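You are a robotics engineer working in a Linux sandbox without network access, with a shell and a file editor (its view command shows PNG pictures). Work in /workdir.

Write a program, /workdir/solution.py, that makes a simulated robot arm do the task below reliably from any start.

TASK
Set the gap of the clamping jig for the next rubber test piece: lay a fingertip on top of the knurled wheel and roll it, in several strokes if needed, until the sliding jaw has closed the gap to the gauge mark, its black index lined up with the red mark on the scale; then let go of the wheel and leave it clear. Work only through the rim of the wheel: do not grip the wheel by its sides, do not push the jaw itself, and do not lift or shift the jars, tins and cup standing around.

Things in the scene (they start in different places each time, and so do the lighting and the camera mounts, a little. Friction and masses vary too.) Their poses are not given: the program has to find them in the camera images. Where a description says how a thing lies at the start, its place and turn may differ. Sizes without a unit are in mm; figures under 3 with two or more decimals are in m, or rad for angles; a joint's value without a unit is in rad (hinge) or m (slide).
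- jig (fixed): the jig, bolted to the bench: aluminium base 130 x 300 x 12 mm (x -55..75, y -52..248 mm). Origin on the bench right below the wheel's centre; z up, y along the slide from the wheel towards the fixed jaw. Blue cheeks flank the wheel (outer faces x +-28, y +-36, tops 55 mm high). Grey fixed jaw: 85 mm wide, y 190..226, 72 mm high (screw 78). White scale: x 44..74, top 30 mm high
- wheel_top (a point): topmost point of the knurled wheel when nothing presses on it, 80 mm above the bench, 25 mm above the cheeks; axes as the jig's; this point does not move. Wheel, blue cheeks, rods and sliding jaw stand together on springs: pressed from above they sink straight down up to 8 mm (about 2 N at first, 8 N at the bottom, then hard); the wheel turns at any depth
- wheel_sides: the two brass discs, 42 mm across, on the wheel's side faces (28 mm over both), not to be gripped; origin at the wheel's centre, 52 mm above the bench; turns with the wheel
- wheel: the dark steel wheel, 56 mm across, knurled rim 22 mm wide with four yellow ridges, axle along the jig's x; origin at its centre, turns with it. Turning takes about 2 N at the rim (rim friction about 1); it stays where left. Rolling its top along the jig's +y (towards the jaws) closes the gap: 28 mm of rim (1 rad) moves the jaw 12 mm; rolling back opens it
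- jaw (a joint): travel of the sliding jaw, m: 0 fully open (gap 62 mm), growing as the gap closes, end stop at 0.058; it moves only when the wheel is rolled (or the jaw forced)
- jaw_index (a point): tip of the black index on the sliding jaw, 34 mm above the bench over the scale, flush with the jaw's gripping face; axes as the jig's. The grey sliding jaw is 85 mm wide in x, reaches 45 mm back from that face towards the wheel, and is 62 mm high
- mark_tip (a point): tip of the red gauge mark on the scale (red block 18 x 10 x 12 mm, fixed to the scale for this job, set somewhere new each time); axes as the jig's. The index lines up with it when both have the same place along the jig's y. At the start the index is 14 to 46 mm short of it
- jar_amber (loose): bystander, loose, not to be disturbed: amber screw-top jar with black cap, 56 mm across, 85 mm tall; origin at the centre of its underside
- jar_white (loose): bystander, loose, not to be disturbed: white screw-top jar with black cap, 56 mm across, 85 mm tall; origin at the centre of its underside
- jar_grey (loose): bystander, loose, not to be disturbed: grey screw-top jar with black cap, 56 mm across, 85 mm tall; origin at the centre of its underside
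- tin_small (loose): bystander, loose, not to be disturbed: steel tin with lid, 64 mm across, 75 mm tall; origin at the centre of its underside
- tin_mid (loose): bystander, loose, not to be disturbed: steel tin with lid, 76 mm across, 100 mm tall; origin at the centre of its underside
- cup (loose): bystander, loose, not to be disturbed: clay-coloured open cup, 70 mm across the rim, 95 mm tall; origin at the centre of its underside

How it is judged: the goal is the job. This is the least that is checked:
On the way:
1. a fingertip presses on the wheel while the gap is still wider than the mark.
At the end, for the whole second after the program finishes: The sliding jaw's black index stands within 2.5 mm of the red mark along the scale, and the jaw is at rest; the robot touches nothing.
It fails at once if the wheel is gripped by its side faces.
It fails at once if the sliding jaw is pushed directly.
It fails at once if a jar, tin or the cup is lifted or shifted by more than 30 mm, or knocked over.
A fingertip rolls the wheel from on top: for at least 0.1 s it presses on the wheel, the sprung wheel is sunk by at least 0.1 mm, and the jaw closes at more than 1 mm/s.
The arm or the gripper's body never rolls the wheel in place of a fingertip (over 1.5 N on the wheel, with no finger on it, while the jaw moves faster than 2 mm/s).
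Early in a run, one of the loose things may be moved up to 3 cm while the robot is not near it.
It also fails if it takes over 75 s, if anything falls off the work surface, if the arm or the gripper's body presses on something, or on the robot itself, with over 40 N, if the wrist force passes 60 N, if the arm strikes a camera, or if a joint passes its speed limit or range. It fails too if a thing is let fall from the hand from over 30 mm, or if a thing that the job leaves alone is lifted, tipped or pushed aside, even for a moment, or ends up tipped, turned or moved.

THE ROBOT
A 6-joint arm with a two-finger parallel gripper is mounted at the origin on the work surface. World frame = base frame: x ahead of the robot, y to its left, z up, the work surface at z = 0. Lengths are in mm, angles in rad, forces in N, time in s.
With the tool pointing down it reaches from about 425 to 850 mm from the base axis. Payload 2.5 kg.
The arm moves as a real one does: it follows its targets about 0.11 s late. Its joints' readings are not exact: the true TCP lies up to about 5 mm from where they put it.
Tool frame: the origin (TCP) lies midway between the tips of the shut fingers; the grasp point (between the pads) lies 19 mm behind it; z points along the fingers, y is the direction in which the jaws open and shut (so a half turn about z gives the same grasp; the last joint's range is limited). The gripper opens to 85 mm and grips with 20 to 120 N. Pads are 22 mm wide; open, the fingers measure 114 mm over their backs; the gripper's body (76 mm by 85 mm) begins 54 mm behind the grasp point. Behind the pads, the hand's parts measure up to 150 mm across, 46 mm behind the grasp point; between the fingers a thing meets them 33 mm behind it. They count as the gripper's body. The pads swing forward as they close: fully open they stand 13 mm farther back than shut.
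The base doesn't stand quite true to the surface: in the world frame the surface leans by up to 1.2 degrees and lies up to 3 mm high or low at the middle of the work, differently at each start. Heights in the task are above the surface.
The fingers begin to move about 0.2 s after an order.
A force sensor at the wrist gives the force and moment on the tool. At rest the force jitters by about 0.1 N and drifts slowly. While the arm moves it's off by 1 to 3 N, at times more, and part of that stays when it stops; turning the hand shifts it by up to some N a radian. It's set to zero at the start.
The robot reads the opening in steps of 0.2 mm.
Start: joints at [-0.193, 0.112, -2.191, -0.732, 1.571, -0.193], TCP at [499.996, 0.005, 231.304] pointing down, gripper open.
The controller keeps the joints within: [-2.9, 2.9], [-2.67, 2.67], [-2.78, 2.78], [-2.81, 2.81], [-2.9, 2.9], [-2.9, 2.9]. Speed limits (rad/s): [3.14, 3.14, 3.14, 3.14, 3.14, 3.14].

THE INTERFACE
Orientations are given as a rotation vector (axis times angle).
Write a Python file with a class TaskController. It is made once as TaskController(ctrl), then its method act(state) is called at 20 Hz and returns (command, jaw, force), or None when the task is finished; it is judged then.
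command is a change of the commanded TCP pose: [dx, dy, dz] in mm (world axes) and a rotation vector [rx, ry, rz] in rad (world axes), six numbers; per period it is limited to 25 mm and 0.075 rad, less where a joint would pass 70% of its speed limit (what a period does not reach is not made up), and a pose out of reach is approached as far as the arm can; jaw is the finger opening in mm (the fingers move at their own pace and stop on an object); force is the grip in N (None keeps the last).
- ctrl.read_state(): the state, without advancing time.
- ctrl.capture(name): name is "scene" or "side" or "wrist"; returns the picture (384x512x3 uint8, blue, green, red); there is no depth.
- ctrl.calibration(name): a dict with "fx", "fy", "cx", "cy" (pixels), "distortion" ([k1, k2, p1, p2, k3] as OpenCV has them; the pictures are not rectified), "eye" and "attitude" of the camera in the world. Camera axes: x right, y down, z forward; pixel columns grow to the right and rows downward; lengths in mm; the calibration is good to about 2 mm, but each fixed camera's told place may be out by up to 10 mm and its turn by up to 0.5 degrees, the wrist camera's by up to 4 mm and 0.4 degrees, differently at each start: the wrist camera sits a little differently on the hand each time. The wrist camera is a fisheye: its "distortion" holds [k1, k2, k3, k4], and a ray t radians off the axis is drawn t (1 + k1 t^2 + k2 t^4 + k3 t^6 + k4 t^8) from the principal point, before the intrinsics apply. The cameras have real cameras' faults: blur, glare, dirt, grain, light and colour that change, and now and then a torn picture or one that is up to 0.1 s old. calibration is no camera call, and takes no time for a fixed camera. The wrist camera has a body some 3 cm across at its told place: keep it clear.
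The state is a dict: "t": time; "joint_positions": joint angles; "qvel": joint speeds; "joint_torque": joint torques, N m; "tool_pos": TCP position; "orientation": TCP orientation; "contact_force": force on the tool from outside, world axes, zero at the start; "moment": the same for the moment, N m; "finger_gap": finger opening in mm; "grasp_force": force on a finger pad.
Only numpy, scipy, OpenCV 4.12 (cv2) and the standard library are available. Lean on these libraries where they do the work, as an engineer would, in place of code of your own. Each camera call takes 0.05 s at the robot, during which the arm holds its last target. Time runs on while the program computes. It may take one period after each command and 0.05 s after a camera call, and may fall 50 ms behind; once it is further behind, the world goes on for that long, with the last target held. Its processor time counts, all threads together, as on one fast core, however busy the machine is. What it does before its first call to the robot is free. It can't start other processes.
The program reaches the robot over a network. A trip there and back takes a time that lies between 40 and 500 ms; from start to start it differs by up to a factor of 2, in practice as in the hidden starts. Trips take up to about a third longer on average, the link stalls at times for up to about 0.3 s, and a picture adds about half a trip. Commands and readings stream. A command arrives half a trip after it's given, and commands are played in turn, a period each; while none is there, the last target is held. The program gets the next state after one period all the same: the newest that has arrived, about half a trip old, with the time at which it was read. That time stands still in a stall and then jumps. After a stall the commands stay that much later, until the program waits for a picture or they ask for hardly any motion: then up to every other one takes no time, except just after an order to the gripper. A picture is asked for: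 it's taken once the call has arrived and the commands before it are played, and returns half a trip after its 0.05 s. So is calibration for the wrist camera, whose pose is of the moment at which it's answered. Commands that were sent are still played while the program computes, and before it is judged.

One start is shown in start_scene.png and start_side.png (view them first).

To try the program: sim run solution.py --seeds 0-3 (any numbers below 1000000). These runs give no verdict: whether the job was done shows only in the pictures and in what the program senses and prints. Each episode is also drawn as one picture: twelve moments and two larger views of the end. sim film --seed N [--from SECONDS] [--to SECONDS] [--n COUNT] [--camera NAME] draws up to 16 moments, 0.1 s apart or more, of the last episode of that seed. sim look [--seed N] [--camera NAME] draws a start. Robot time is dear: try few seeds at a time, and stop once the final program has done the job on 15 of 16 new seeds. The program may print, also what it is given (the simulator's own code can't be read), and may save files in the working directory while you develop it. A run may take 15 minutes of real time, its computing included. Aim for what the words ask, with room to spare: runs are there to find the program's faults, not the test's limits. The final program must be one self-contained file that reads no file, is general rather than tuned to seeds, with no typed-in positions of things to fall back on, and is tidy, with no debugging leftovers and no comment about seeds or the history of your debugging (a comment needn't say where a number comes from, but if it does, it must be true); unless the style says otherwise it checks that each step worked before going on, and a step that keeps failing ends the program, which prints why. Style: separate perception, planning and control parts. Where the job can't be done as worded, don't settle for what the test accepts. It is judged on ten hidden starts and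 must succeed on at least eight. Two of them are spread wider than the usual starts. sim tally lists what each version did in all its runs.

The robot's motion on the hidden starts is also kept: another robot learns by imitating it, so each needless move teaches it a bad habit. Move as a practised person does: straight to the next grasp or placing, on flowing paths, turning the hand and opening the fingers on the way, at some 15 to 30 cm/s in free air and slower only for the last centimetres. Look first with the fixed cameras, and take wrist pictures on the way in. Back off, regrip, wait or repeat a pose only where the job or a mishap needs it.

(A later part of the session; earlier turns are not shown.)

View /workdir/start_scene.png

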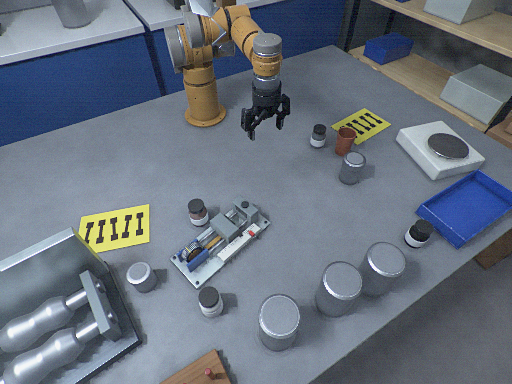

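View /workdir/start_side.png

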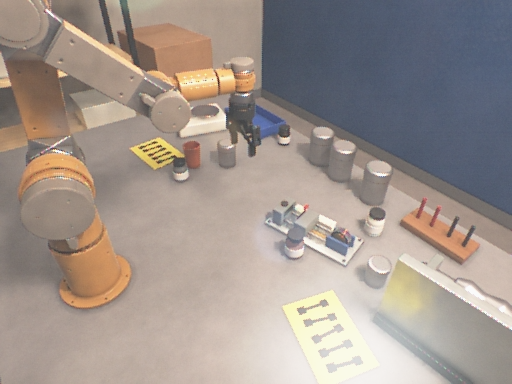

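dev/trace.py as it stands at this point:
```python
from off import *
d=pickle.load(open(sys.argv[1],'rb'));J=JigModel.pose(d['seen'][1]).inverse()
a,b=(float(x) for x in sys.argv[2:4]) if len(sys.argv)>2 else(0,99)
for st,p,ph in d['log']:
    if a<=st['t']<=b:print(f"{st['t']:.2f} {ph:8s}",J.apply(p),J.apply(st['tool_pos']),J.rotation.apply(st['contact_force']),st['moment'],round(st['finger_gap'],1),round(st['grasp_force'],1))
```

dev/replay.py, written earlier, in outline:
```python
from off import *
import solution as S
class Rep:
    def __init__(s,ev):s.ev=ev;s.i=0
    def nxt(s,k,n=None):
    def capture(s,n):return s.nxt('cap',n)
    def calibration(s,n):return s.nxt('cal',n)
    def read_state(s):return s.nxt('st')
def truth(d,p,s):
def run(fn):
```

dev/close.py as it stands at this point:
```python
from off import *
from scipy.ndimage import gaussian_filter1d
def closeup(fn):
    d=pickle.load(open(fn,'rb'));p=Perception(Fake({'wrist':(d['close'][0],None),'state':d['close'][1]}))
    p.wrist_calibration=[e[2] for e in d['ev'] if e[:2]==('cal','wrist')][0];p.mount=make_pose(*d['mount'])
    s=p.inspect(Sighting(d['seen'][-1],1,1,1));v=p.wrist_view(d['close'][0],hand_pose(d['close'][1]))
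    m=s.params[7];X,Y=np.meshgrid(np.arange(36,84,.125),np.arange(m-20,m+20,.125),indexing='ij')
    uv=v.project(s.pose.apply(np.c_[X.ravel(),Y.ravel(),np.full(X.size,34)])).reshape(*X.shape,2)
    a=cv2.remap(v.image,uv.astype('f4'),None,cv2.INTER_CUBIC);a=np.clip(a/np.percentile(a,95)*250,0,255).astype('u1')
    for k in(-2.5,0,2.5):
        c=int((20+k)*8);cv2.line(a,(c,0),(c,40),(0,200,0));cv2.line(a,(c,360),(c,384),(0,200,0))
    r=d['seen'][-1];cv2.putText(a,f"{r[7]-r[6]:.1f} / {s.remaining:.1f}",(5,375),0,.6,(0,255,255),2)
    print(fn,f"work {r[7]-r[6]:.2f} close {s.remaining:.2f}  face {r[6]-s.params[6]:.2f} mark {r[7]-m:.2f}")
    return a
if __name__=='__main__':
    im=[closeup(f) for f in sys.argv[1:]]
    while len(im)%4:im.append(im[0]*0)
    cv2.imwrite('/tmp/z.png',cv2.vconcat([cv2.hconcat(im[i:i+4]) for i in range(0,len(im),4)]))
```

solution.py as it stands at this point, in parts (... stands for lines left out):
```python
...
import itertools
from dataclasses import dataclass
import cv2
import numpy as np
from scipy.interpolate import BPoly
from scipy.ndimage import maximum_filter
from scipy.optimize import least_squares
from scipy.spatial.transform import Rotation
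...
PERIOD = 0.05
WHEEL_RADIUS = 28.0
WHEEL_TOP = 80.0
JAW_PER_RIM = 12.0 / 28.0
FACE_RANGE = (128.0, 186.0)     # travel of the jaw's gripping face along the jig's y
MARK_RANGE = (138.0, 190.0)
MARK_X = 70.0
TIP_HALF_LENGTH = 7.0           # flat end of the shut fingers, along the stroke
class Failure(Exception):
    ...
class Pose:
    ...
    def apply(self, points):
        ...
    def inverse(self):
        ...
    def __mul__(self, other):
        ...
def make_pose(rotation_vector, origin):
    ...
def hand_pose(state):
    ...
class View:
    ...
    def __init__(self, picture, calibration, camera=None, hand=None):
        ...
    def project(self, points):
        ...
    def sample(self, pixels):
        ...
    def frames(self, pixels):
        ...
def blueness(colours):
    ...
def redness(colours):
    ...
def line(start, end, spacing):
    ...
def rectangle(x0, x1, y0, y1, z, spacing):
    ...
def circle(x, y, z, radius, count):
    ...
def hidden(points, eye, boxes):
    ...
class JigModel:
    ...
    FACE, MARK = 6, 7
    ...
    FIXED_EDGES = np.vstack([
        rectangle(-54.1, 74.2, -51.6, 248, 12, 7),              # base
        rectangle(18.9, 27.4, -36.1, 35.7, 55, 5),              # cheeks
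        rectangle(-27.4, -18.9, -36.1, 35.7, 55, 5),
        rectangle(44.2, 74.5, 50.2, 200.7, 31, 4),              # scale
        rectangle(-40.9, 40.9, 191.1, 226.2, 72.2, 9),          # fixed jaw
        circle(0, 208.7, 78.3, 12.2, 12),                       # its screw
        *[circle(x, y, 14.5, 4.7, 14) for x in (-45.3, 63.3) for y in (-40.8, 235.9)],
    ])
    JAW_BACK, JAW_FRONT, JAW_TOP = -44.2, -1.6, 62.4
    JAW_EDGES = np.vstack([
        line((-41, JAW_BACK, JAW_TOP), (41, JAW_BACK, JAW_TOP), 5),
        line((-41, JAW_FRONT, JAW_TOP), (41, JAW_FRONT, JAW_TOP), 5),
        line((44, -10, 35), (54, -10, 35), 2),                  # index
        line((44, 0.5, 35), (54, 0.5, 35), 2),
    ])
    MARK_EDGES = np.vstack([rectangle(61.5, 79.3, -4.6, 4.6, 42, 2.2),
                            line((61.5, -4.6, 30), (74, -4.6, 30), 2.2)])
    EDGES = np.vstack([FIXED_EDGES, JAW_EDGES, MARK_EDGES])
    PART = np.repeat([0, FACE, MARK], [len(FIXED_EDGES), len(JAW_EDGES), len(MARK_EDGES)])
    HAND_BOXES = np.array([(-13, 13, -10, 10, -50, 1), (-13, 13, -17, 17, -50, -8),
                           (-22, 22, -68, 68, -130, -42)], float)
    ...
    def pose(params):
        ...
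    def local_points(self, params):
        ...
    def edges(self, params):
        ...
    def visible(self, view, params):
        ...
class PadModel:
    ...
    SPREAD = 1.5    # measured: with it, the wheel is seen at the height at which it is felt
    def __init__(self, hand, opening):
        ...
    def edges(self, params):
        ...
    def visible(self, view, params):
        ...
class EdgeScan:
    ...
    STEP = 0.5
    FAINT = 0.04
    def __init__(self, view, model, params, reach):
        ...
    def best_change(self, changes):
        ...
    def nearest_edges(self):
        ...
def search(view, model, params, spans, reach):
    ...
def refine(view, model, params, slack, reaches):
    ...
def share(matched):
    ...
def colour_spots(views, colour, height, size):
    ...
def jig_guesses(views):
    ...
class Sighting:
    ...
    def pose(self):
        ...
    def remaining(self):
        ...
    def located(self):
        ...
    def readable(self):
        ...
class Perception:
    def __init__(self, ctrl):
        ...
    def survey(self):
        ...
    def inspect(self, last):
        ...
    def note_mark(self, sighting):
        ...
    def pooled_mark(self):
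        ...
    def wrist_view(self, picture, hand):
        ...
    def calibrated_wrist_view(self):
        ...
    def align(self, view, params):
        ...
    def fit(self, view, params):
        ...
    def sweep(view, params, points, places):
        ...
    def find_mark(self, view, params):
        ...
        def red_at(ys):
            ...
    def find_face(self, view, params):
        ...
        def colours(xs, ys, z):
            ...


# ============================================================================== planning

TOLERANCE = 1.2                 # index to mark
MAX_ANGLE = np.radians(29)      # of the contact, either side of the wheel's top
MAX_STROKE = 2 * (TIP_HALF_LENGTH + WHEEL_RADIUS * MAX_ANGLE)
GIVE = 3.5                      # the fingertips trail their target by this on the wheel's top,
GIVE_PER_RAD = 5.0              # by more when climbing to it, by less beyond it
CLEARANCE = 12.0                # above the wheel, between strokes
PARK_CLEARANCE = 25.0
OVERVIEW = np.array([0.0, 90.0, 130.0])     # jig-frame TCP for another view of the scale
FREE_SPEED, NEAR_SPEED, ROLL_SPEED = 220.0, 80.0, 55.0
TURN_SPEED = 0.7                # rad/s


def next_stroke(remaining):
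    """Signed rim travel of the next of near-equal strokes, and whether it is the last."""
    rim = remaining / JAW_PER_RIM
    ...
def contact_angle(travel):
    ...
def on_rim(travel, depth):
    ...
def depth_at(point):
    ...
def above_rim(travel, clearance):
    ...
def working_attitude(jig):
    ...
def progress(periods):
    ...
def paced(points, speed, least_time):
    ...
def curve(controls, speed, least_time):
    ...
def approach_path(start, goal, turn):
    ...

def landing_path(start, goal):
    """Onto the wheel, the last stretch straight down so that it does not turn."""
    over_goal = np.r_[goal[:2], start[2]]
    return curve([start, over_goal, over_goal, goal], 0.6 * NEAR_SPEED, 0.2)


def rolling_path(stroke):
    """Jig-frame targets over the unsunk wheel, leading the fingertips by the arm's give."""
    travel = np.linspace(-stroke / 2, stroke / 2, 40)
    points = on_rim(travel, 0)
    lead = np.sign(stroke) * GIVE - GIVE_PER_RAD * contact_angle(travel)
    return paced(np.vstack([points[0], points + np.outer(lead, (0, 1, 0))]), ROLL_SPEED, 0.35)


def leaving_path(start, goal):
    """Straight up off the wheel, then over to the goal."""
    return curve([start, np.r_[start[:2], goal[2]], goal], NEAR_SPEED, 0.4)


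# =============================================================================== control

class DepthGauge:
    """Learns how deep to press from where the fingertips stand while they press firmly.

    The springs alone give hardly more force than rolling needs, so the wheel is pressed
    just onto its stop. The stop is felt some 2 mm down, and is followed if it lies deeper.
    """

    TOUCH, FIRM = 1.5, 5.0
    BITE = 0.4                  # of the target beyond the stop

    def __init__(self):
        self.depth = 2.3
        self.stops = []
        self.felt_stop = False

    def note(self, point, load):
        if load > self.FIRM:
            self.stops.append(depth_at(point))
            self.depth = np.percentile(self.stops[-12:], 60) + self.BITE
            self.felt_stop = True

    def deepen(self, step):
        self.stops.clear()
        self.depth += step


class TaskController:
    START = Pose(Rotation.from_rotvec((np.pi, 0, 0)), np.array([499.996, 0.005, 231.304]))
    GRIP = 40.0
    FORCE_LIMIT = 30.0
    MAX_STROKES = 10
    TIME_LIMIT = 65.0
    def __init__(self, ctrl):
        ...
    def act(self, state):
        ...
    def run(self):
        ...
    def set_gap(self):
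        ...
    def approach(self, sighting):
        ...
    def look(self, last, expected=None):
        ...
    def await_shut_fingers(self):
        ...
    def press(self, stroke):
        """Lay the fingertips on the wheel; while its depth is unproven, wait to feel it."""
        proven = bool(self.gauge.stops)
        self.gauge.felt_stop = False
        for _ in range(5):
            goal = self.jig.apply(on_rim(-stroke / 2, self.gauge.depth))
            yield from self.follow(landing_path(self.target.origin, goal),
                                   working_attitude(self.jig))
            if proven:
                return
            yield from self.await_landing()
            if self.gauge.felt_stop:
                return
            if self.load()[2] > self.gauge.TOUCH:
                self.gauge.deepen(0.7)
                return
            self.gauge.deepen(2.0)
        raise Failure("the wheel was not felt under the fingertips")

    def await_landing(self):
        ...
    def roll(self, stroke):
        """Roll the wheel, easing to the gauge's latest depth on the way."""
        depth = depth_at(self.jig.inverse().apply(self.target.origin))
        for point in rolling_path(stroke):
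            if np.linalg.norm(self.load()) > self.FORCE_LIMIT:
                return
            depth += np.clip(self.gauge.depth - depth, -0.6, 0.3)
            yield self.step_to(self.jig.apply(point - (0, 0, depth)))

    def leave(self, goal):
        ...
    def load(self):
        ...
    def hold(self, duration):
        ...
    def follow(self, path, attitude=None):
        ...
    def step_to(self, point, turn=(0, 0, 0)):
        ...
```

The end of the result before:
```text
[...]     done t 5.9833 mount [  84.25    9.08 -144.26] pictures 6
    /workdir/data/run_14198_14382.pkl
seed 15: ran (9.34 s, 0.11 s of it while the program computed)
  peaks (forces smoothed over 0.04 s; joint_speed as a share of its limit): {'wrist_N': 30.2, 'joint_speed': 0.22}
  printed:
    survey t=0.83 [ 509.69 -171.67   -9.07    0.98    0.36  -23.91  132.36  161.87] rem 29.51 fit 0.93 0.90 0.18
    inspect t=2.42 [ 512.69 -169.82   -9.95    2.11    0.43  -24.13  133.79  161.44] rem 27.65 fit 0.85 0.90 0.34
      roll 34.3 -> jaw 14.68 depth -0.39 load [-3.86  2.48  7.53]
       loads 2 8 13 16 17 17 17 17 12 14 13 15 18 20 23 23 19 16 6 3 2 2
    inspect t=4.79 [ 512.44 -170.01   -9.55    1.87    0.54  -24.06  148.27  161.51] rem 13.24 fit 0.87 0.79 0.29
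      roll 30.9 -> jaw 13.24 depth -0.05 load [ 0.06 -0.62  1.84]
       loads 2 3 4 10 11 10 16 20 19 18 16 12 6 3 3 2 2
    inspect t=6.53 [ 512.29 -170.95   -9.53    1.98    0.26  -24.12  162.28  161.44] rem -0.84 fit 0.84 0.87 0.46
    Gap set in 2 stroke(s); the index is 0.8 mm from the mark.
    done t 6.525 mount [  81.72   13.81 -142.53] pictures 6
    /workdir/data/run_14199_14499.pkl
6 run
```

```bash
cd /workdir; python3 dev/trace.py data/run_14194_12909.pkl 5.1 10.0 | cut -c1-78;  python3 dev/trace.py data/run_14190_12910.pkl 4.8 5.9| cut -c1-78; cd dev;  OMP_NUM_THREADS=1 python3 replay.py | grep -v marks | tail -9; cat > over.py <<'E'
from replay import *
out=[]
for a in sys.argv[1:]:
    fn,k=a.split(':');k=int(k);d=pickle.load(open(glob.glob(f'/workdir/data/run_*{fn}*')[0],'rb'));ev=d['ev']
    p=Perception(None);p.wrist_calibration=[e[2] for e in ev if e[:2]==('cal','wrist')][0];p.mount=make_pose(*d['mount'])
    i=[i for i,e in enumerate(ev) if e[:2]==('cap','wrist')][k];st=ev[i+(1 if k else -1)][2];v=p.wrist_view(ev[i][2],hand_pose(st));s=p.fit(v,p.align(v,d['seen'][k]));print(show(s))
    uv=v.project(p.jig.edges(s.params)[0][p.jig.visible(v,s.params)]);o=np.maximum(uv.min(0)-8,0).astype(int)
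    a=cv2.resize(np.clip(v.image[o[1]:o[1]+135,o[0]:o[0]+290]*130,0,255).astype('u1'),None,fx=6,fy=6,interpolation=cv2.INTER_CUBIC)
    for u in uv:cv2.circle(a,tuple(((u-o+.5)*6).astype(int)),2,(0,0,255),-1)
    out.append(a)
w=min(a.shape[1] for a in out);cv2.imwrite('/tmp/z.png',cv2.vconcat([a[:,:w] for a in out]))
E
python3 over.py 14499:1 12910:1
```

View /tmp/z.png

```text
5.14 roll     [ 0.   -8.55 76.09] [  0.   -16.68  76.34] [-1.97 -0.52  4.26] [
5.20 roll     [ 0.   -4.99 76.75] [  0.1  -16.6   75.56] [-3.69 -2.06  7.99] [
5.23 roll     [ 0.   -1.09 76.84] [  0.1  -16.52  75.6 ] [-4.01 -3.34  7.77] [
5.29 roll     [ 0.    2.91 76.79] [  0.2  -16.22  75.59] [-5.75 -7.49  9.1 ] [
5.35 roll     [ 0.    6.81 76.77] [  0.38 -14.18  76.11] [-10.38  -8.47  13.58
5.39 roll     [ 0.   10.43 76.75] [  0.46 -11.47  76.69] [-13.07  -7.9   17.82
5.42 roll     [ 0.   13.56 76.5 ] [ 0.46 -8.89 77.07] [-14.11  -7.37  19.89] [
5.47 roll     [ 0.   15.98 75.94] [ 0.31 -4.25 77.5 ] [-12.94  -4.14  16.53] [
5.54 roll     [ 0.   17.51 75.42] [ 0.27  1.54 77.76] [-7.97 -2.07 10.39] [ 0.
5.59 roll     [ 0.   18.05 75.24] [ 0.27  5.27 77.74] [-8.39 -3.8  10.47] [ 0.
5.64 leave    [ 0.   18.02 76.19] [ 0.23  9.17 77.62] [-6.27 -1.47  7.57] [ 0.
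5.69 leave    [ 0.02 17.64 78.76] [ 0.14 12.58 77.19] [-3.62 -1.6   4.3 ] [ 0.
5.74 leave    [ 0.03 16.18 82.34] [ 0.08 14.94 76.61] [-2.31 -1.5   3.92] [ 0.
5.79 leave    [ 0.04 13.01 85.92] [ 0.05 16.57 76.05] [-1.92 -0.98  3.49] [ 0.
5.85 leave    [ 0.04  8.41 88.62] [-0.03 17.5  75.75] [-0.54 -0.9   3.  ] [-0.
5.88 leave    [ 0.03  3.15 90.35] [-0.07 17.54 75.86] [ 0.46 -0.88  3.25] [-0.
5.95 leave    [ 0.03 -2.11 91.32] [-0.75 17.49 77.35] [1.26 0.43 0.17] [ 0.04 
5.99 leave    [ 0.02 -6.89 91.79] [-0.99 16.92 79.83] [-0.41  1.16 -0.69] [ 0.
6.04 leave    [  0.01 -10.77  91.97] [-0.51 14.26 83.84] [-0.31 -0.29 -0.57] [
6.07 leave    [  0.   -13.37  92.  ] [-0.02 12.35 85.91] [-0.11  0.14  1.  ] [
6.13 leave    [  0.   -14.32  92.  ] [ 0.66  6.54 89.85] [0.31 0.46 0.79] [ 0.
6.18 look     [  0.   -14.32  92.  ] [ 0.56  1.23 91.21] [-0.4  -0.11  0.54] [
6.24 look     [  0.   -14.32  92.  ] [ 0.23 -4.93 91.72] [ 0.29 -0.69  0.19] [
6.30 look     [  0.   -14.32  92.  ] [-0.36 -9.98 91.41] [-0.03 -0.83 -0.17] [
6.35 look     [  0.   -14.32  92.  ] [ -0.65 -12.97  91.12] [ 0.16 -1.32 -0.49
6.39 press    [  0.05 -13.72  91.48] [ -0.56 -14.24  91.18] [-0.14 -0.79 -0.03
6.67 press    [  0.05 -13.5   89.17] [ -0.1  -14.49  91.74] [-0.27  0.17  0.12
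6.70 press    [  0.04 -13.42  86.  ] [ -0.06 -14.52  91.78] [-0.3   0.11 -0.  
6.77 press    [  0.03 -13.39  82.53] [ -0.01 -14.5   91.85] [-0.32  0.09  0.01
6.79 press    [  0.02 -13.36  79.36] [  0.01 -14.47  91.88] [-0.28  0.03 -0.13
6.87 press    [  0.   -13.35  77.03] [  0.76 -14.18  92.12] [-0.21  0.11  0.65
6.92 press    [  0.   -13.34  76.13] [  1.11 -13.81  90.6 ] [0.98 0.19 1.78] [
6.97 roll     [  0.   -12.66  76.13] [  0.33 -13.81  87.22] [ 0.36 -0.24  0.1 
7.01 roll     [  0.   -10.8   76.13] [  0.23 -13.7   84.49] [-0.25 -0.16  0.66
7.07 roll     [ 0.   -8.04 76.31] [ -0.11 -13.68  80.45] [-0.16 -0.04  0.15] [
7.12 roll     [ 0.   -4.64 76.82] [ -0.33 -13.7   77.68] [-0.18 -0.19  0.44] [
7.16 roll     [ 0.   -0.8  76.86] [ -0.27 -13.68  76.6 ] [-2.31 -1.27  5.92] [
7.22 roll     [ 0.    3.16 76.85] [  0.   -13.45  76.5 ] [-7.24 -4.92 10.25] [
7.27 roll     [ 0.    7.   76.81] [  0.12 -13.1   76.51] [-9.08 -6.79 11.77] [
7.31 roll     [ 0.   10.44 76.78] [  0.23 -11.49  76.83] [-12.17  -7.76  13.66
7.38 roll     [ 0.   13.21 76.62] [ 0.16 -6.55 77.52] [-12.64  -4.32  12.95] [
7.42 roll     [ 0.   15.04 76.36] [ 0.04 -3.05 77.62] [-11.76  -3.49  12.21] [
7.45 roll     [ 0.   15.7  76.32] [ 0.11 -0.46 77.72] [-10.41  -3.42  11.18] [
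7.53 leave    [ 0.01 15.69 77.57] [ 0.25  5.32 77.74] [-9.1  -3.24 10.02] [ 0.
7.56 leave    [ 0.02 15.66 80.86] [ 0.25  7.89 77.72] [-7.98 -2.33  8.74] [ 0.
7.62 leave    [ 0.04 15.57 85.52] [ 0.15 11.8  77.38] [-4.12 -0.75  4.55] [ 0.
7.64 leave    [ 0.06 15.41 90.86] [ 0.26 12.98 77.26] [-1.64 -0.79  3.18] [-0.
7.72 leave    [ 0.07 15.14 96.19] [ 0.32 15.07 77.05] [-1.05 -0.56  2.99] [-0.
7.77 leave    [  0.06  14.71 100.83] [ 0.15 15.34 77.17] [ 1.86 -1.05  2.3 ] [
7.82 leave    [  0.04  14.06 104.06] [-0.65 15.4  78.31] [1.19 0.04 0.36] [-0.
7.86 leave    [  0.    13.34 105.  ] [-1.47 15.44 80.67] [-0.47 -0.13 -1.22] [
7.91 look     [  0.    13.34 105.  ] [-1.2  15.43 85.77] [-0.42 -0.97 -0.84] [
7.97 look     [  0.    13.34 105.  ] [-0.21 15.47 94.29] [-0.38  0.16  1.38] [
8.01 look     [  0.    13.34 105.  ] [-0.1  15.6  98.01] [-0.52  0.12  0.53] [
8.07 look     [  0.    13.34 105.  ] [  0.28  15.33 103.21] [-0.38 -0.49  0.94
8.12 press    [  0.01  12.89 105.  ] [  0.8   14.67 105.75] [ 0.37 -0.43  1.49
8.38 press    [  0.02  11.62 104.98] [  0.06  13.63 105.29] [-0.21 -0.53  0.  
8.44 press    [  0.04   9.65 104.92] [  0.2   13.61 105.44] [-0.27 -0.64  0.05
8.48 press    [  0.07   7.15 104.57] [  0.29  13.6  105.55] [-0.11 -0.2   0.26
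8.54 press    [  0.09   4.64 103.07] [  0.13  13.48 105.32] [-0.36 -0.31 -0.38
8.60 press    [  0.1    3.31 100.09] [  0.24  12.96 105.36] [-0.14 -0.1   0.17
8.63 press    [ 0.09  2.79 96.65] [  0.15  12.26 105.15] [-0.35  0.25  0.52] [
8.70 press    [ 0.07  2.58 93.12] [ -0.51   9.69 104.03] [-0.23  0.19  0.02] [
8.73 press    [ 0.06  2.5  89.64] [ -0.55   8.09 103.72] [-0.49 -0.   -0.29] [
8.80 press    [ 0.04  2.48 86.35] [  0.63   5.08 103.52] [ 0.24 -0.52  1.59] [
8.84 press    [ 0.03  2.48 83.38] [  1.12   3.76 101.93] [-0.07 -0.85  1.81] [
8.88 press    [ 0.02  2.49 80.85] [ 0.87  2.95 99.  ] [ 0.5  -0.85  0.88] [-0.
8.94 press    [ 0.01  2.5  78.88] [ 0.2   2.45 94.14] [-0.38 -0.95  0.36] [-0.
8.99 press    [ 0.    2.51 77.61] [-0.13  2.34 90.2 ] [ 0.16 -0.57  0.12] [ 0.
9.03 press    [ 0.    2.52 77.16] [-0.24  2.36 87.24] [-0.13 -1.11  0.3 ] [-0.
9.09 roll     [ 0.    2.04 77.16] [-0.28  2.39 83.58] [-0.32 -0.39  0.17] [0.0
9.14 roll     [ 0.    0.82 77.16] [-0.32  2.37 80.92] [ 0.13 -0.49  0.19] [0. 
9.19 roll     [ 0.   -0.84 77.16] [-0.18  2.37 79.1 ] [-1.29 -1.55  3.32] [0.0
9.24 roll     [ 0.   -2.66 77.16] [-0.14  2.41 77.92] [-2.03 -0.84  3.75] [ 0.
9.30 roll     [ 0.   -4.32 77.16] [ 0.07  2.41 77.79] [-7.64 -1.59  9.22] [ 0.
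9.33 roll     [ 0.   -5.54 77.16] [ 0.07  2.4  77.73] [-7.79 -1.04 10.51] [ 0.
9.39 roll     [ 0.   -6.02 77.16] [ 0.04  2.22 77.75] [-7.04  2.63  9.22] [ 1.
9.44 leave    [ 0.01 -6.02 78.39] [ 0.05  1.42 77.74] [-7.35  3.2  10.36] [1.1
9.49 leave    [ 0.02 -6.02 81.65] [ 0.15 -0.11 77.64] [-8.41  2.74 12.52] [1.2
9.54 leave    [ 0.04 -5.95 86.26] [ 0.19 -1.5  77.6 ] [-8.84  2.66 13.13] [1.3
9.59 leave    [ 0.06 -5.77 91.53] [ 0.22 -2.82 77.58] [-8.97  2.46 13.79] [1.3
9.63 leave    [ 0.06 -5.37 96.8 ] [ 0.2  -3.59 77.59] [-8.37  2.66 12.85] [1.2
9.69 leave    [  0.06  -4.67 101.35] [-0.05 -4.47 77.96] [-1.99  2.05  2.64] [
9.73 leave    [  0.03  -3.53 104.37] [-0.24 -5.2  79.09] [0.02 1.62 0.54] [ 0.
9.79 leave    [  0.    -2.52 105.  ] [-0.71 -6.   82.76] [-0.1  -0.65 -0.66] [
9.84 look     [  0.    -2.52 105.  ] [-0.74 -5.89 87.75] [-0.55 -0.62  0.06] [
9.89 look     [  0.    -2.52 105.  ] [-0.28 -5.86 93.72] [-0.7  -1.13  0.53] [
9.93 look     [  0.    -2.52 105.  ] [-0.07 -5.87 97.36] [-0.11 -1.21  0.91] [
9.99 look     [  0.    -2.52 105.  ] [  0.51  -4.71 103.28] [-0.13  0.06  0.8 
4.82 roll     [  0.   -15.42  76.43] [  0.4  -17.75  84.81] [-0.18 -0.15 -0.01
4.88 roll     [  0.   -13.09  76.43] [  0.   -17.78  80.69] [-0.55  0.18  0.27
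4.92 roll     [  0.   -10.27  77.21] [ -0.12 -17.85  78.08] [-1.02  0.72  1.35
4.97 roll     [ 0.   -6.94 78.35] [ -0.11 -17.89  76.97] [-2.02 -0.73  6.59] [
5.02 roll     [ 0.   -3.17 78.73] [  0.13 -17.81  76.93] [-5.54 -3.29  9.71] [
5.06 roll     [ 0.    0.79 78.73] [  0.18 -17.65  76.85] [-6.75 -5.59 11.05] [
5.11 roll     [ 0.    4.75 78.73] [  0.25 -17.26  76.95] [-8.52 -8.92 11.29] [
5.17 roll     [ 0.    8.54 78.73] [  0.41 -15.35  77.44] [-13.05 -10.55  17.24
5.22 roll     [ 0.   12.01 78.66] [  0.47 -12.78  78.09] [-15.96 -11.41  21.67
5.28 leave    [ 0.01 12.02 79.87] [ 0.44 -8.48 78.88] [-17.39  -8.22  23.52] [
5.33 leave    [ 0.02 12.07 83.05] [ 0.19 -2.95 79.21] [-16.29  -3.78  20.69] [
5.38 leave    [ 0.04 12.24 87.54] [ 0.21  1.38 79.44] [-11.23  -2.75  13.27] [
5.42 leave    [ 0.06 12.62 92.69] [ 0.12  5.2  79.47] [-9.81 -2.9  10.41] [-0.
5.46 leave    [ 0.07 13.32 97.79] [ 0.06  7.87 79.45] [-7.35 -2.51  7.9 ] [-0.
5.50 leave    [  0.06  14.52 102.12] [-0.15 10.49 79.38] [-2.65 -0.07  2.93] [
5.57 leave    [  0.03  16.34 104.67] [-0.5  11.31 80.07] [ 0.79 -0.25  0.82] [
5.62 leave    [  0.    17.48 105.  ] [-1.37 11.84 83.09] [-0.84  0.46 -1.6 ] [
5.67 look     [  0.    17.48 105.  ] [-1.62 12.15 86.72] [-0.78 -0.32 -2.02] [
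5.72 look     [  0.    17.48 105.  ] [-0.7  12.73 93.59] [-0.57 -0.53 -0.19] [
5.78 look     [  0.    17.48 105.  ] [ 0.06 13.82 99.13] [-0.38  0.26  1.04] [
5.82 look     [  0.    17.48 105.  ] [  0.45  15.06 102.66] [-0.64 -0.06  1.02
5.88 press    [  0.   17.1 105. ] [  0.74  16.85 105.34] [-0.04  0.39  1.19] [
4188_12911 stop,y0 [2.92 0.15] truth -1.74 [28.95 27.46 12.12 -0.92] min fits [0.85 0.89 0.35]
4189_12912 stop,y0 [2.15 0.18] truth -1.30 [38.8  38.67 23.83 10.44 -0.75] min fits [0.81 0.78 0.2 ]
4190_12910 stop,y0 [0.56 0.99] truth -0.47 [34.04 33.47 15.21  2.78 -0.22] min fits [0.86 0.59 0.45]
4194_12909 stop,y0 [2.31 1.49] truth 0.87 [41.68 41.52 26.42 11.48 -2.16  1.85 -1.59  1.09] min fits [0.84 0.64 0.35]
4198_14382 stop,y0 [0.89 0.07] truth -1.46 [26.77 26.55 11.81 -1.04] min fits [0.81 0.65 0.43]
4199_14499 stop,y0 [-0.57 -0.06] truth -0.20 [29.51 27.65 13.24 -0.84] min fits [0.84 0.79 0.29]
stop y0 err survey-first sdmark sdz
 [1.81 0.11 0.06 0.71 0.08 0.37] 
 [0.95 0.8  0.8  0.68 0.07 0.3 ]
[ 512.68 -169.83  -10.02    2.11    0.42  -24.13  133.81  161.41] rem 27.60 fit 0.85 0.93 0.35
[546.27  -7.38  -3.02   0.32  -0.31 -17.21 129.83 163.14] rem 33.32 fit 0.88 0.62 0.48
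```

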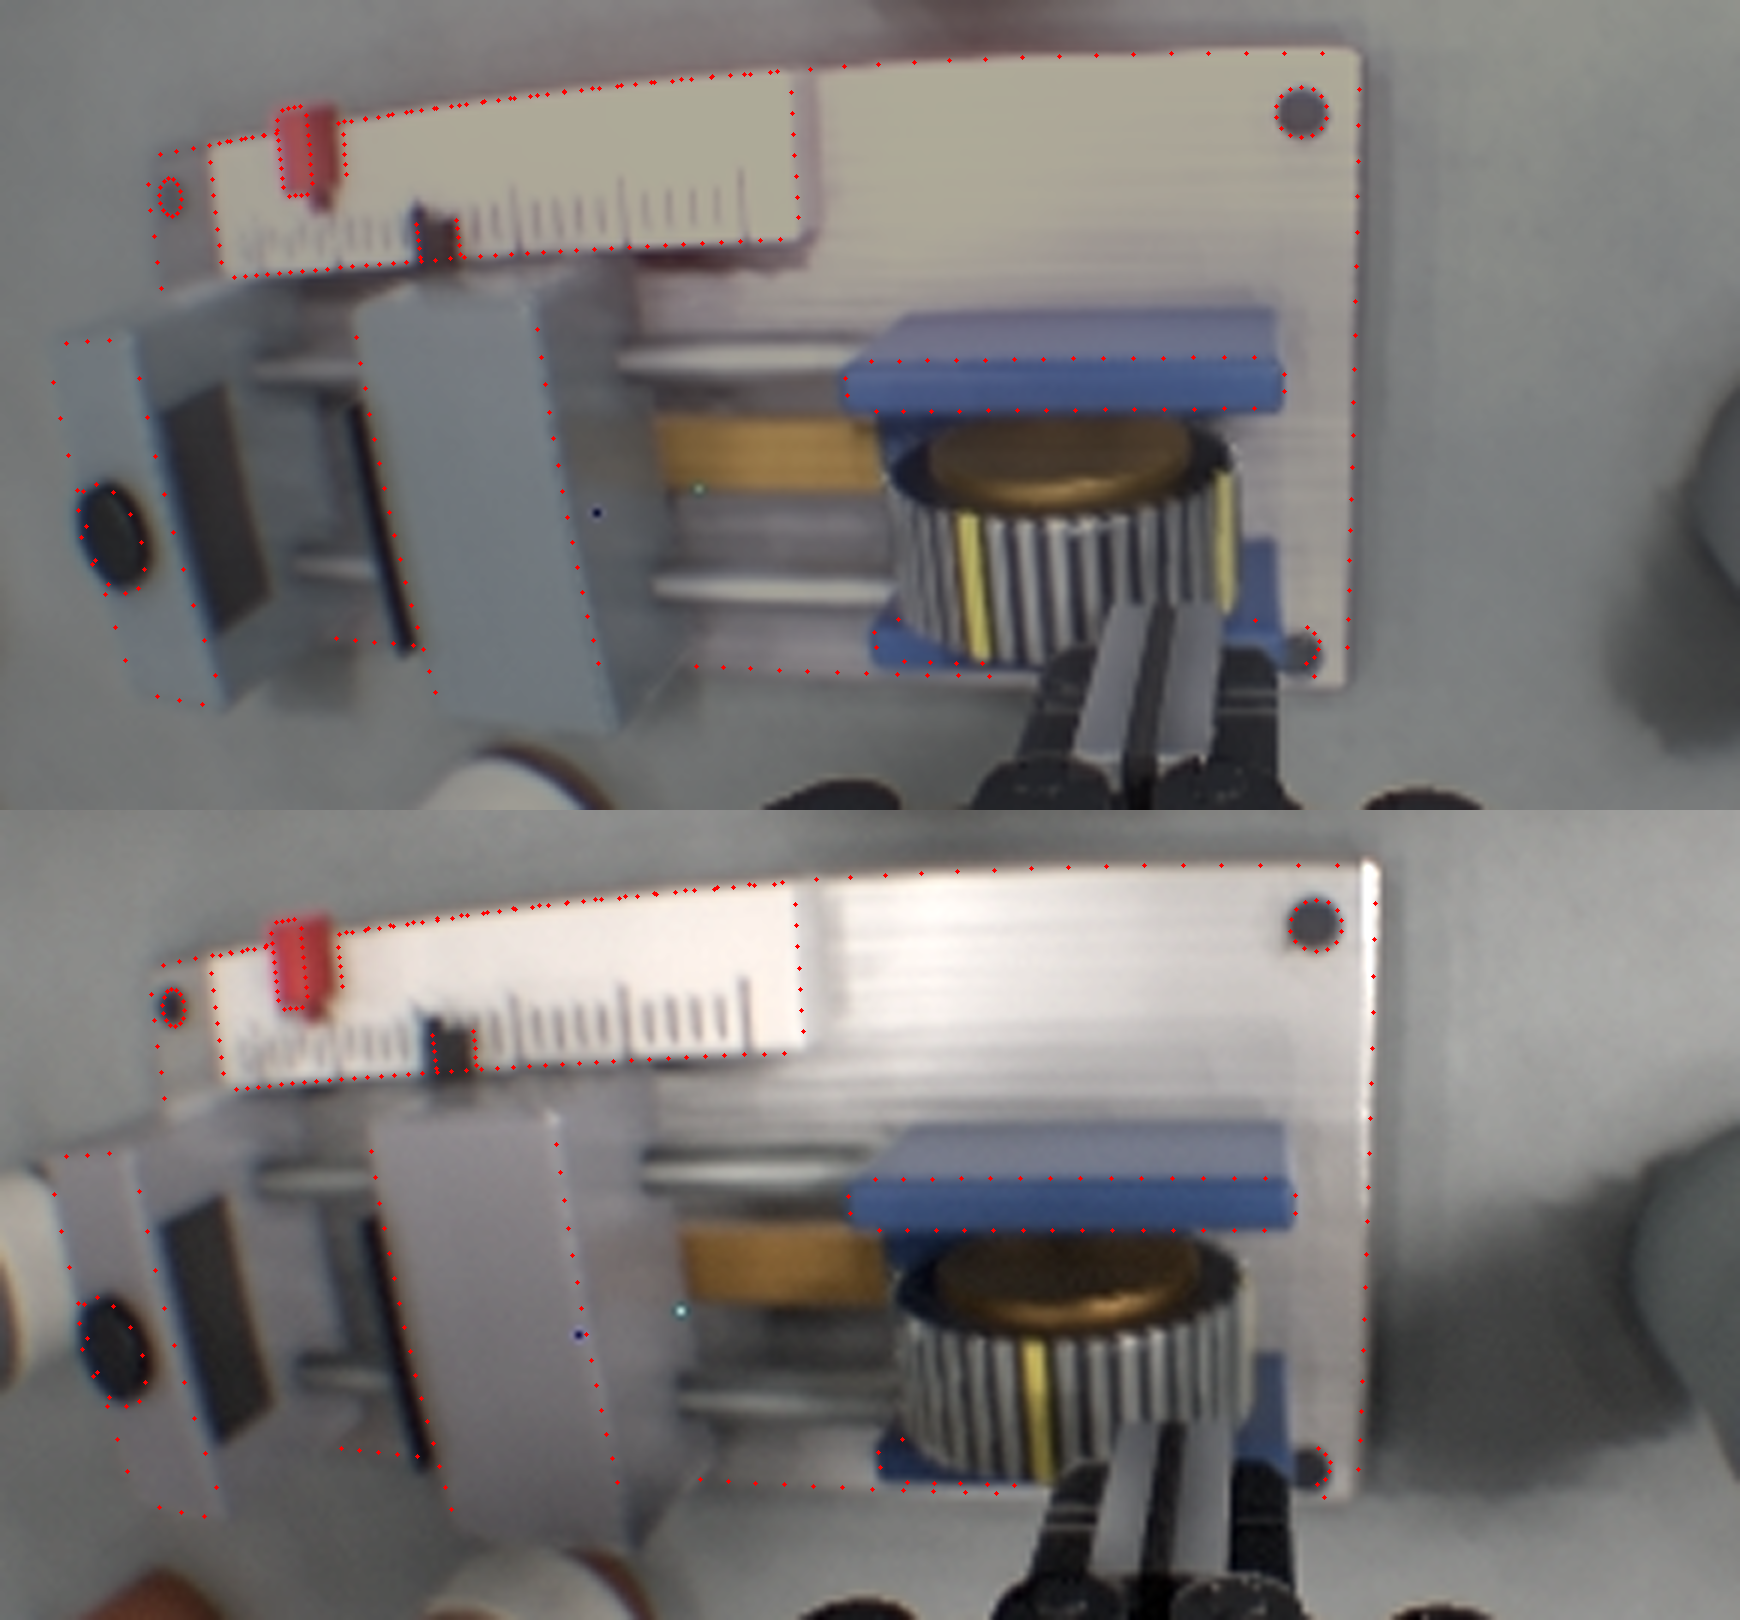

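```bash
cd /workdir; python3 - <<'E'
s=open('solution.py').read()
def rep(a,b):
    global s
    assert s.count(a)==1,a
    s=s.replace(a,b)
def between(a,b,new):
    global s
    i=s.index(a);j=s.index(b,i) if b else len(s);s=s[:i]+new+s[j:]
rep("GIVE = 3.5 ","GIVE = 2.5 ")
rep("GIVE_PER_RAD = 5.0 ","GIVE_PER_RAD = 6.0 ")
rep("220.0, 80.0, 55.0","220.0, 80.0, 50.0")
between("def rolling_path","def leaving_path",'''def rolling_path(jig, stroke):
    """Jig-frame targets over the unsunk wheel, leading the fingertips by the arm's give.

    The arm gives mostly about its base axis; a lead in any other direction would only
    build up force.
    """
    soft = jig.rotation.inv().apply(np.cross((0, 0, 1), jig.origin))
    soft /= np.linalg.norm(soft)
    travel = np.linspace(-stroke / 2, stroke / 2, 40)
    points = on_rim(travel, 0)
    lead = np.outer(np.sign(stroke) * GIVE - GIVE_PER_RAD * contact_angle(travel), soft * soft[1])
    return paced(np.vstack([points[0], points + lead]), ROLL_SPEED, 0.35)


''')
rep("rolling_path(stroke):\n            if","rolling_path(self.jig, stroke):\n            if")
between("    BITE = 0.4","class TaskController",'''    BITE = 0.3                  # of the target beyond the stop

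    def __init__(self):
        self.depth = 2.0
        self.touches = []
        self.felt_stop = False

    def note(self, point, load):
        if load > self.FIRM:
            self.touches.append(point)
            on_top = [touch for touch in self.touches if abs(touch[1]) < TIP_HALF_LENGTH + 3]
            self.depth = np.median([depth_at(touch) for touch in (on_top or self.touches)[-10:]])
            self.depth += self.BITE
            self.felt_stop = True

    def deepen(self, step):
        self.touches.clear()
        self.depth += step


''')
rep("bool(self.gauge.stops)","bool(self.gauge.touches)")
rep("FORCE_LIMIT = 30.0","FORCE_LIMIT = 35.0")
open('solution.py','w').write(s)
E
sim run dev/wrap.py --seeds 11,12,15,16 | grep -v drawn
```

```text
seed 11: ran (13.12 s, 0.12 s of it while the program computed)
  peaks (forces smoothed over 0.04 s; joint_speed as a share of its limit): {'wrist_N': 12.6, 'joint_speed': 0.29}
  printed:
    survey t=0.78 [572.68 -75.71  -7.96  -0.07  -0.29 -24.59 132.33 174.01] rem 41.68 fit 0.92 0.50 0.28
    inspect t=2.07 [573.41 -74.95  -4.59  -0.37  -0.27 -24.65 132.42 173.93] rem 41.52 fit 0.86 0.75 0.36
      roll 34.3 -> jaw 14.70 depth 2.70 load [-2.2   0.23  2.96]
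       loads 2 3 3 4 3 3 3 3 3 4 5 9 7 4 4 4 3 3 4 3 3 3 3 3
    inspect t=4.58 [573.26 -74.9   -5.01  -0.42  -0.24 -24.6  147.66 174.12] rem 26.46 fit 0.85 0.64 0.35
      roll 32.9 -> jaw 14.09 depth 2.63 load [ 0.43 -0.86  0.05]
       loads 4 3 3 4 6 9 10 9 3 4 3 3 3 3 3 3 3
    inspect t=6.56 [573.16 -75.12  -5.18  -0.37  -0.18 -24.66 162.34 174.12] rem 11.78 fit 0.85 0.73 0.40
      roll 27.5 -> jaw 11.78 depth 2.63 load [ 0.85 -0.64  0.59]
       loads 3 3 5 4 5 5 2 3 3 3 3 3 4 3 3
    inspect t=8.32 [572.79 -75.7   -6.23   0.07  -0.15 -24.67 175.91 174.26] rem -1.65 fit 0.87 0.76 0.44
      roll -3.8 -> jaw -1.65 depth 2.58 load [-0.63  0.29 -0.  ]
       loads 2 3 7 8 6 5 7 8 10 10
    inspect t=10.25 [573.01 -74.87  -5.67  -0.14  -0.   -24.73 173.29 174.27] rem 0.98 fit 0.85 0.80 0.41
    Gap set in 4 stroke(s); the index is 1.0 mm from the mark.
    done t 10.25 mount [  85.82    8.89 -146.1 ] pictures 8
    /workdir/data/run_14284_19137.pkl
seed 12: ran (9.44 s, 0.1 s of it while the program computed)
  peaks (forces smoothed over 0.04 s; joint_speed as a share of its limit): {'wrist_N': 20.49, 'joint_speed': 0.34}
  printed:
    survey t=0.81 [545.88  -7.15  -4.23   0.17  -0.22 -17.09 129.52 163.56] rem 34.04 fit 0.94 0.81 0.27
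       loads 2
    inspect t=1.89 [546.26  -7.38  -2.98   0.31  -0.29 -17.21 129.8  163.28] rem 33.47 fit 0.87 0.62 0.48
      roll 41.1 -> jaw 17.59 depth 1.35 load [-7.33 -0.68  9.91]
       loads 3 3 5 5 5 10 10 10 10 10 10 10 10 8 10 12 14 17 16 10 8 8 7 6 6 6 6 5
    inspect t=4.78 [546.52  -7.55  -2.23   0.14  -0.24 -17.13 148.28 163.23] rem 14.95 fit 0.91 0.71 0.44
      roll 34.9 -> jaw 14.95 depth 0.79 load [-0.52 -0.87  0.27]
       loads 2 4 6 5 6 8 11 12 11 7 4 4 4 3 4 3 3 3 2
    inspect t=6.72 [546.18  -8.31  -2.79   0.24  -0.41 -17.13 163.77 163.34] rem -0.43 fit 0.86 0.75 0.52
    Gap set in 2 stroke(s); the index is 0.4 mm from the mark.
    done t 6.7167 mount [  80.99   10.41 -142.55] pictures 6
    /workdir/data/run_14282_19136.pkl
seed 15: ran (9.63 s, 0.11 s of it while the program computed)
  peaks (forces smoothed over 0.04 s; joint_speed as a share of its limit): {'wrist_N': 26.51, 'joint_speed': 0.22}
  printed:
    survey t=0.83 [ 509.69 -171.67   -9.07    0.98    0.36  -23.91  132.36  161.87] rem 29.51 fit 0.93 0.90 0.18
    inspect t=2.42 [ 512.69 -169.82   -9.95    2.11    0.43  -24.13  133.79  161.44] rem 27.65 fit 0.85 0.90 0.34
      roll 34.3 -> jaw 14.68 depth -0.31 load [-9.51  1.46 12.69]
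       loads 4 13 16 16 16 16 16 14 12 11 11 13 15 18 20 19 17 14 9 2 3 2 2
    inspect t=4.91 [ 512.42 -170.02   -9.62    1.98    0.55  -24.07  148.42  161.45] rem 13.03 fit 0.86 0.82 0.28
      roll 30.4 -> jaw 13.03 depth -0.38 load [ 0.06 -0.51  0.93]
       loads 3 5 9 9 9 11 14 17 15 13 12 9 4 3 4 3 2
    inspect t=6.88 [ 512.2  -171.19   -9.98    2.11    0.31  -24.08  161.93  161.42] rem -0.51 fit 0.85 0.77 0.44
    Gap set in 2 stroke(s); the index is 0.5 mm from the mark.
    done t 6.875 mount [  81.72   13.81 -142.53] pictures 6
    /workdir/data/run_14281_19139.pkl
seed 16: ran (11.42 s, 0.11 s of it while the program computed)
  peaks (forces smoothed over 0.04 s; joint_speed as a share of its limit): {'wrist_N': 24.07, 'joint_speed': 0.27}
  printed:
    survey t=0.83 [ 579.17 -104.87   -2.72   -0.12    0.73   -8.27  142.9   159.57] rem 16.67 fit 0.96 0.70 0.31
    inspect t=2.31 [ 580.91 -103.23   -0.68    0.19    0.42   -8.34  143.49  159.59] rem 16.10 fit 0.86 0.85 0.38
      roll 37.6 -> jaw 16.10 depth 1.87 load [-3.94 -0.5   5.04]
       loads 3 3 5 5 4 4 4 4 4 5 9 11 12 14 16 18 18 17 16 13 5 5 4 2
    inspect t=4.79 [ 580.11 -104.46   -2.2     0.64    0.27   -8.47  161.78  159.97] rem -1.81 fit 0.82 0.74 0.46
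      roll -4.2 -> jaw -1.81 depth 1.60 load [-0.07  0.03 -0.15]
       loads 2 3 8 8 8 8 8 7 7 6 6
    inspect t=6.86 [ 580.04 -103.07   -1.08   -0.01    0.56   -8.35  158.08  159.91] rem 1.83 fit 0.87 0.72 0.40
      roll 4.3 -> jaw 1.83 depth 1.26 load [-0.03  0.25 -0.06]
       loads 4 7 6 5 5 5 5 5 5 5 2
    inspect t=8.63 [ 578.58 -103.87   -2.45    0.13    0.56   -8.39  160.96  159.87] rem -1.09 fit 0.82 0.68 0.41
    Gap set in 3 stroke(s); the index is 1.1 mm from the mark.
    done t 8.6333 mount [  84.55   10.82 -142.72] pictures 7
    /workdir/data/run_14285_19138.pkl
4 run
```

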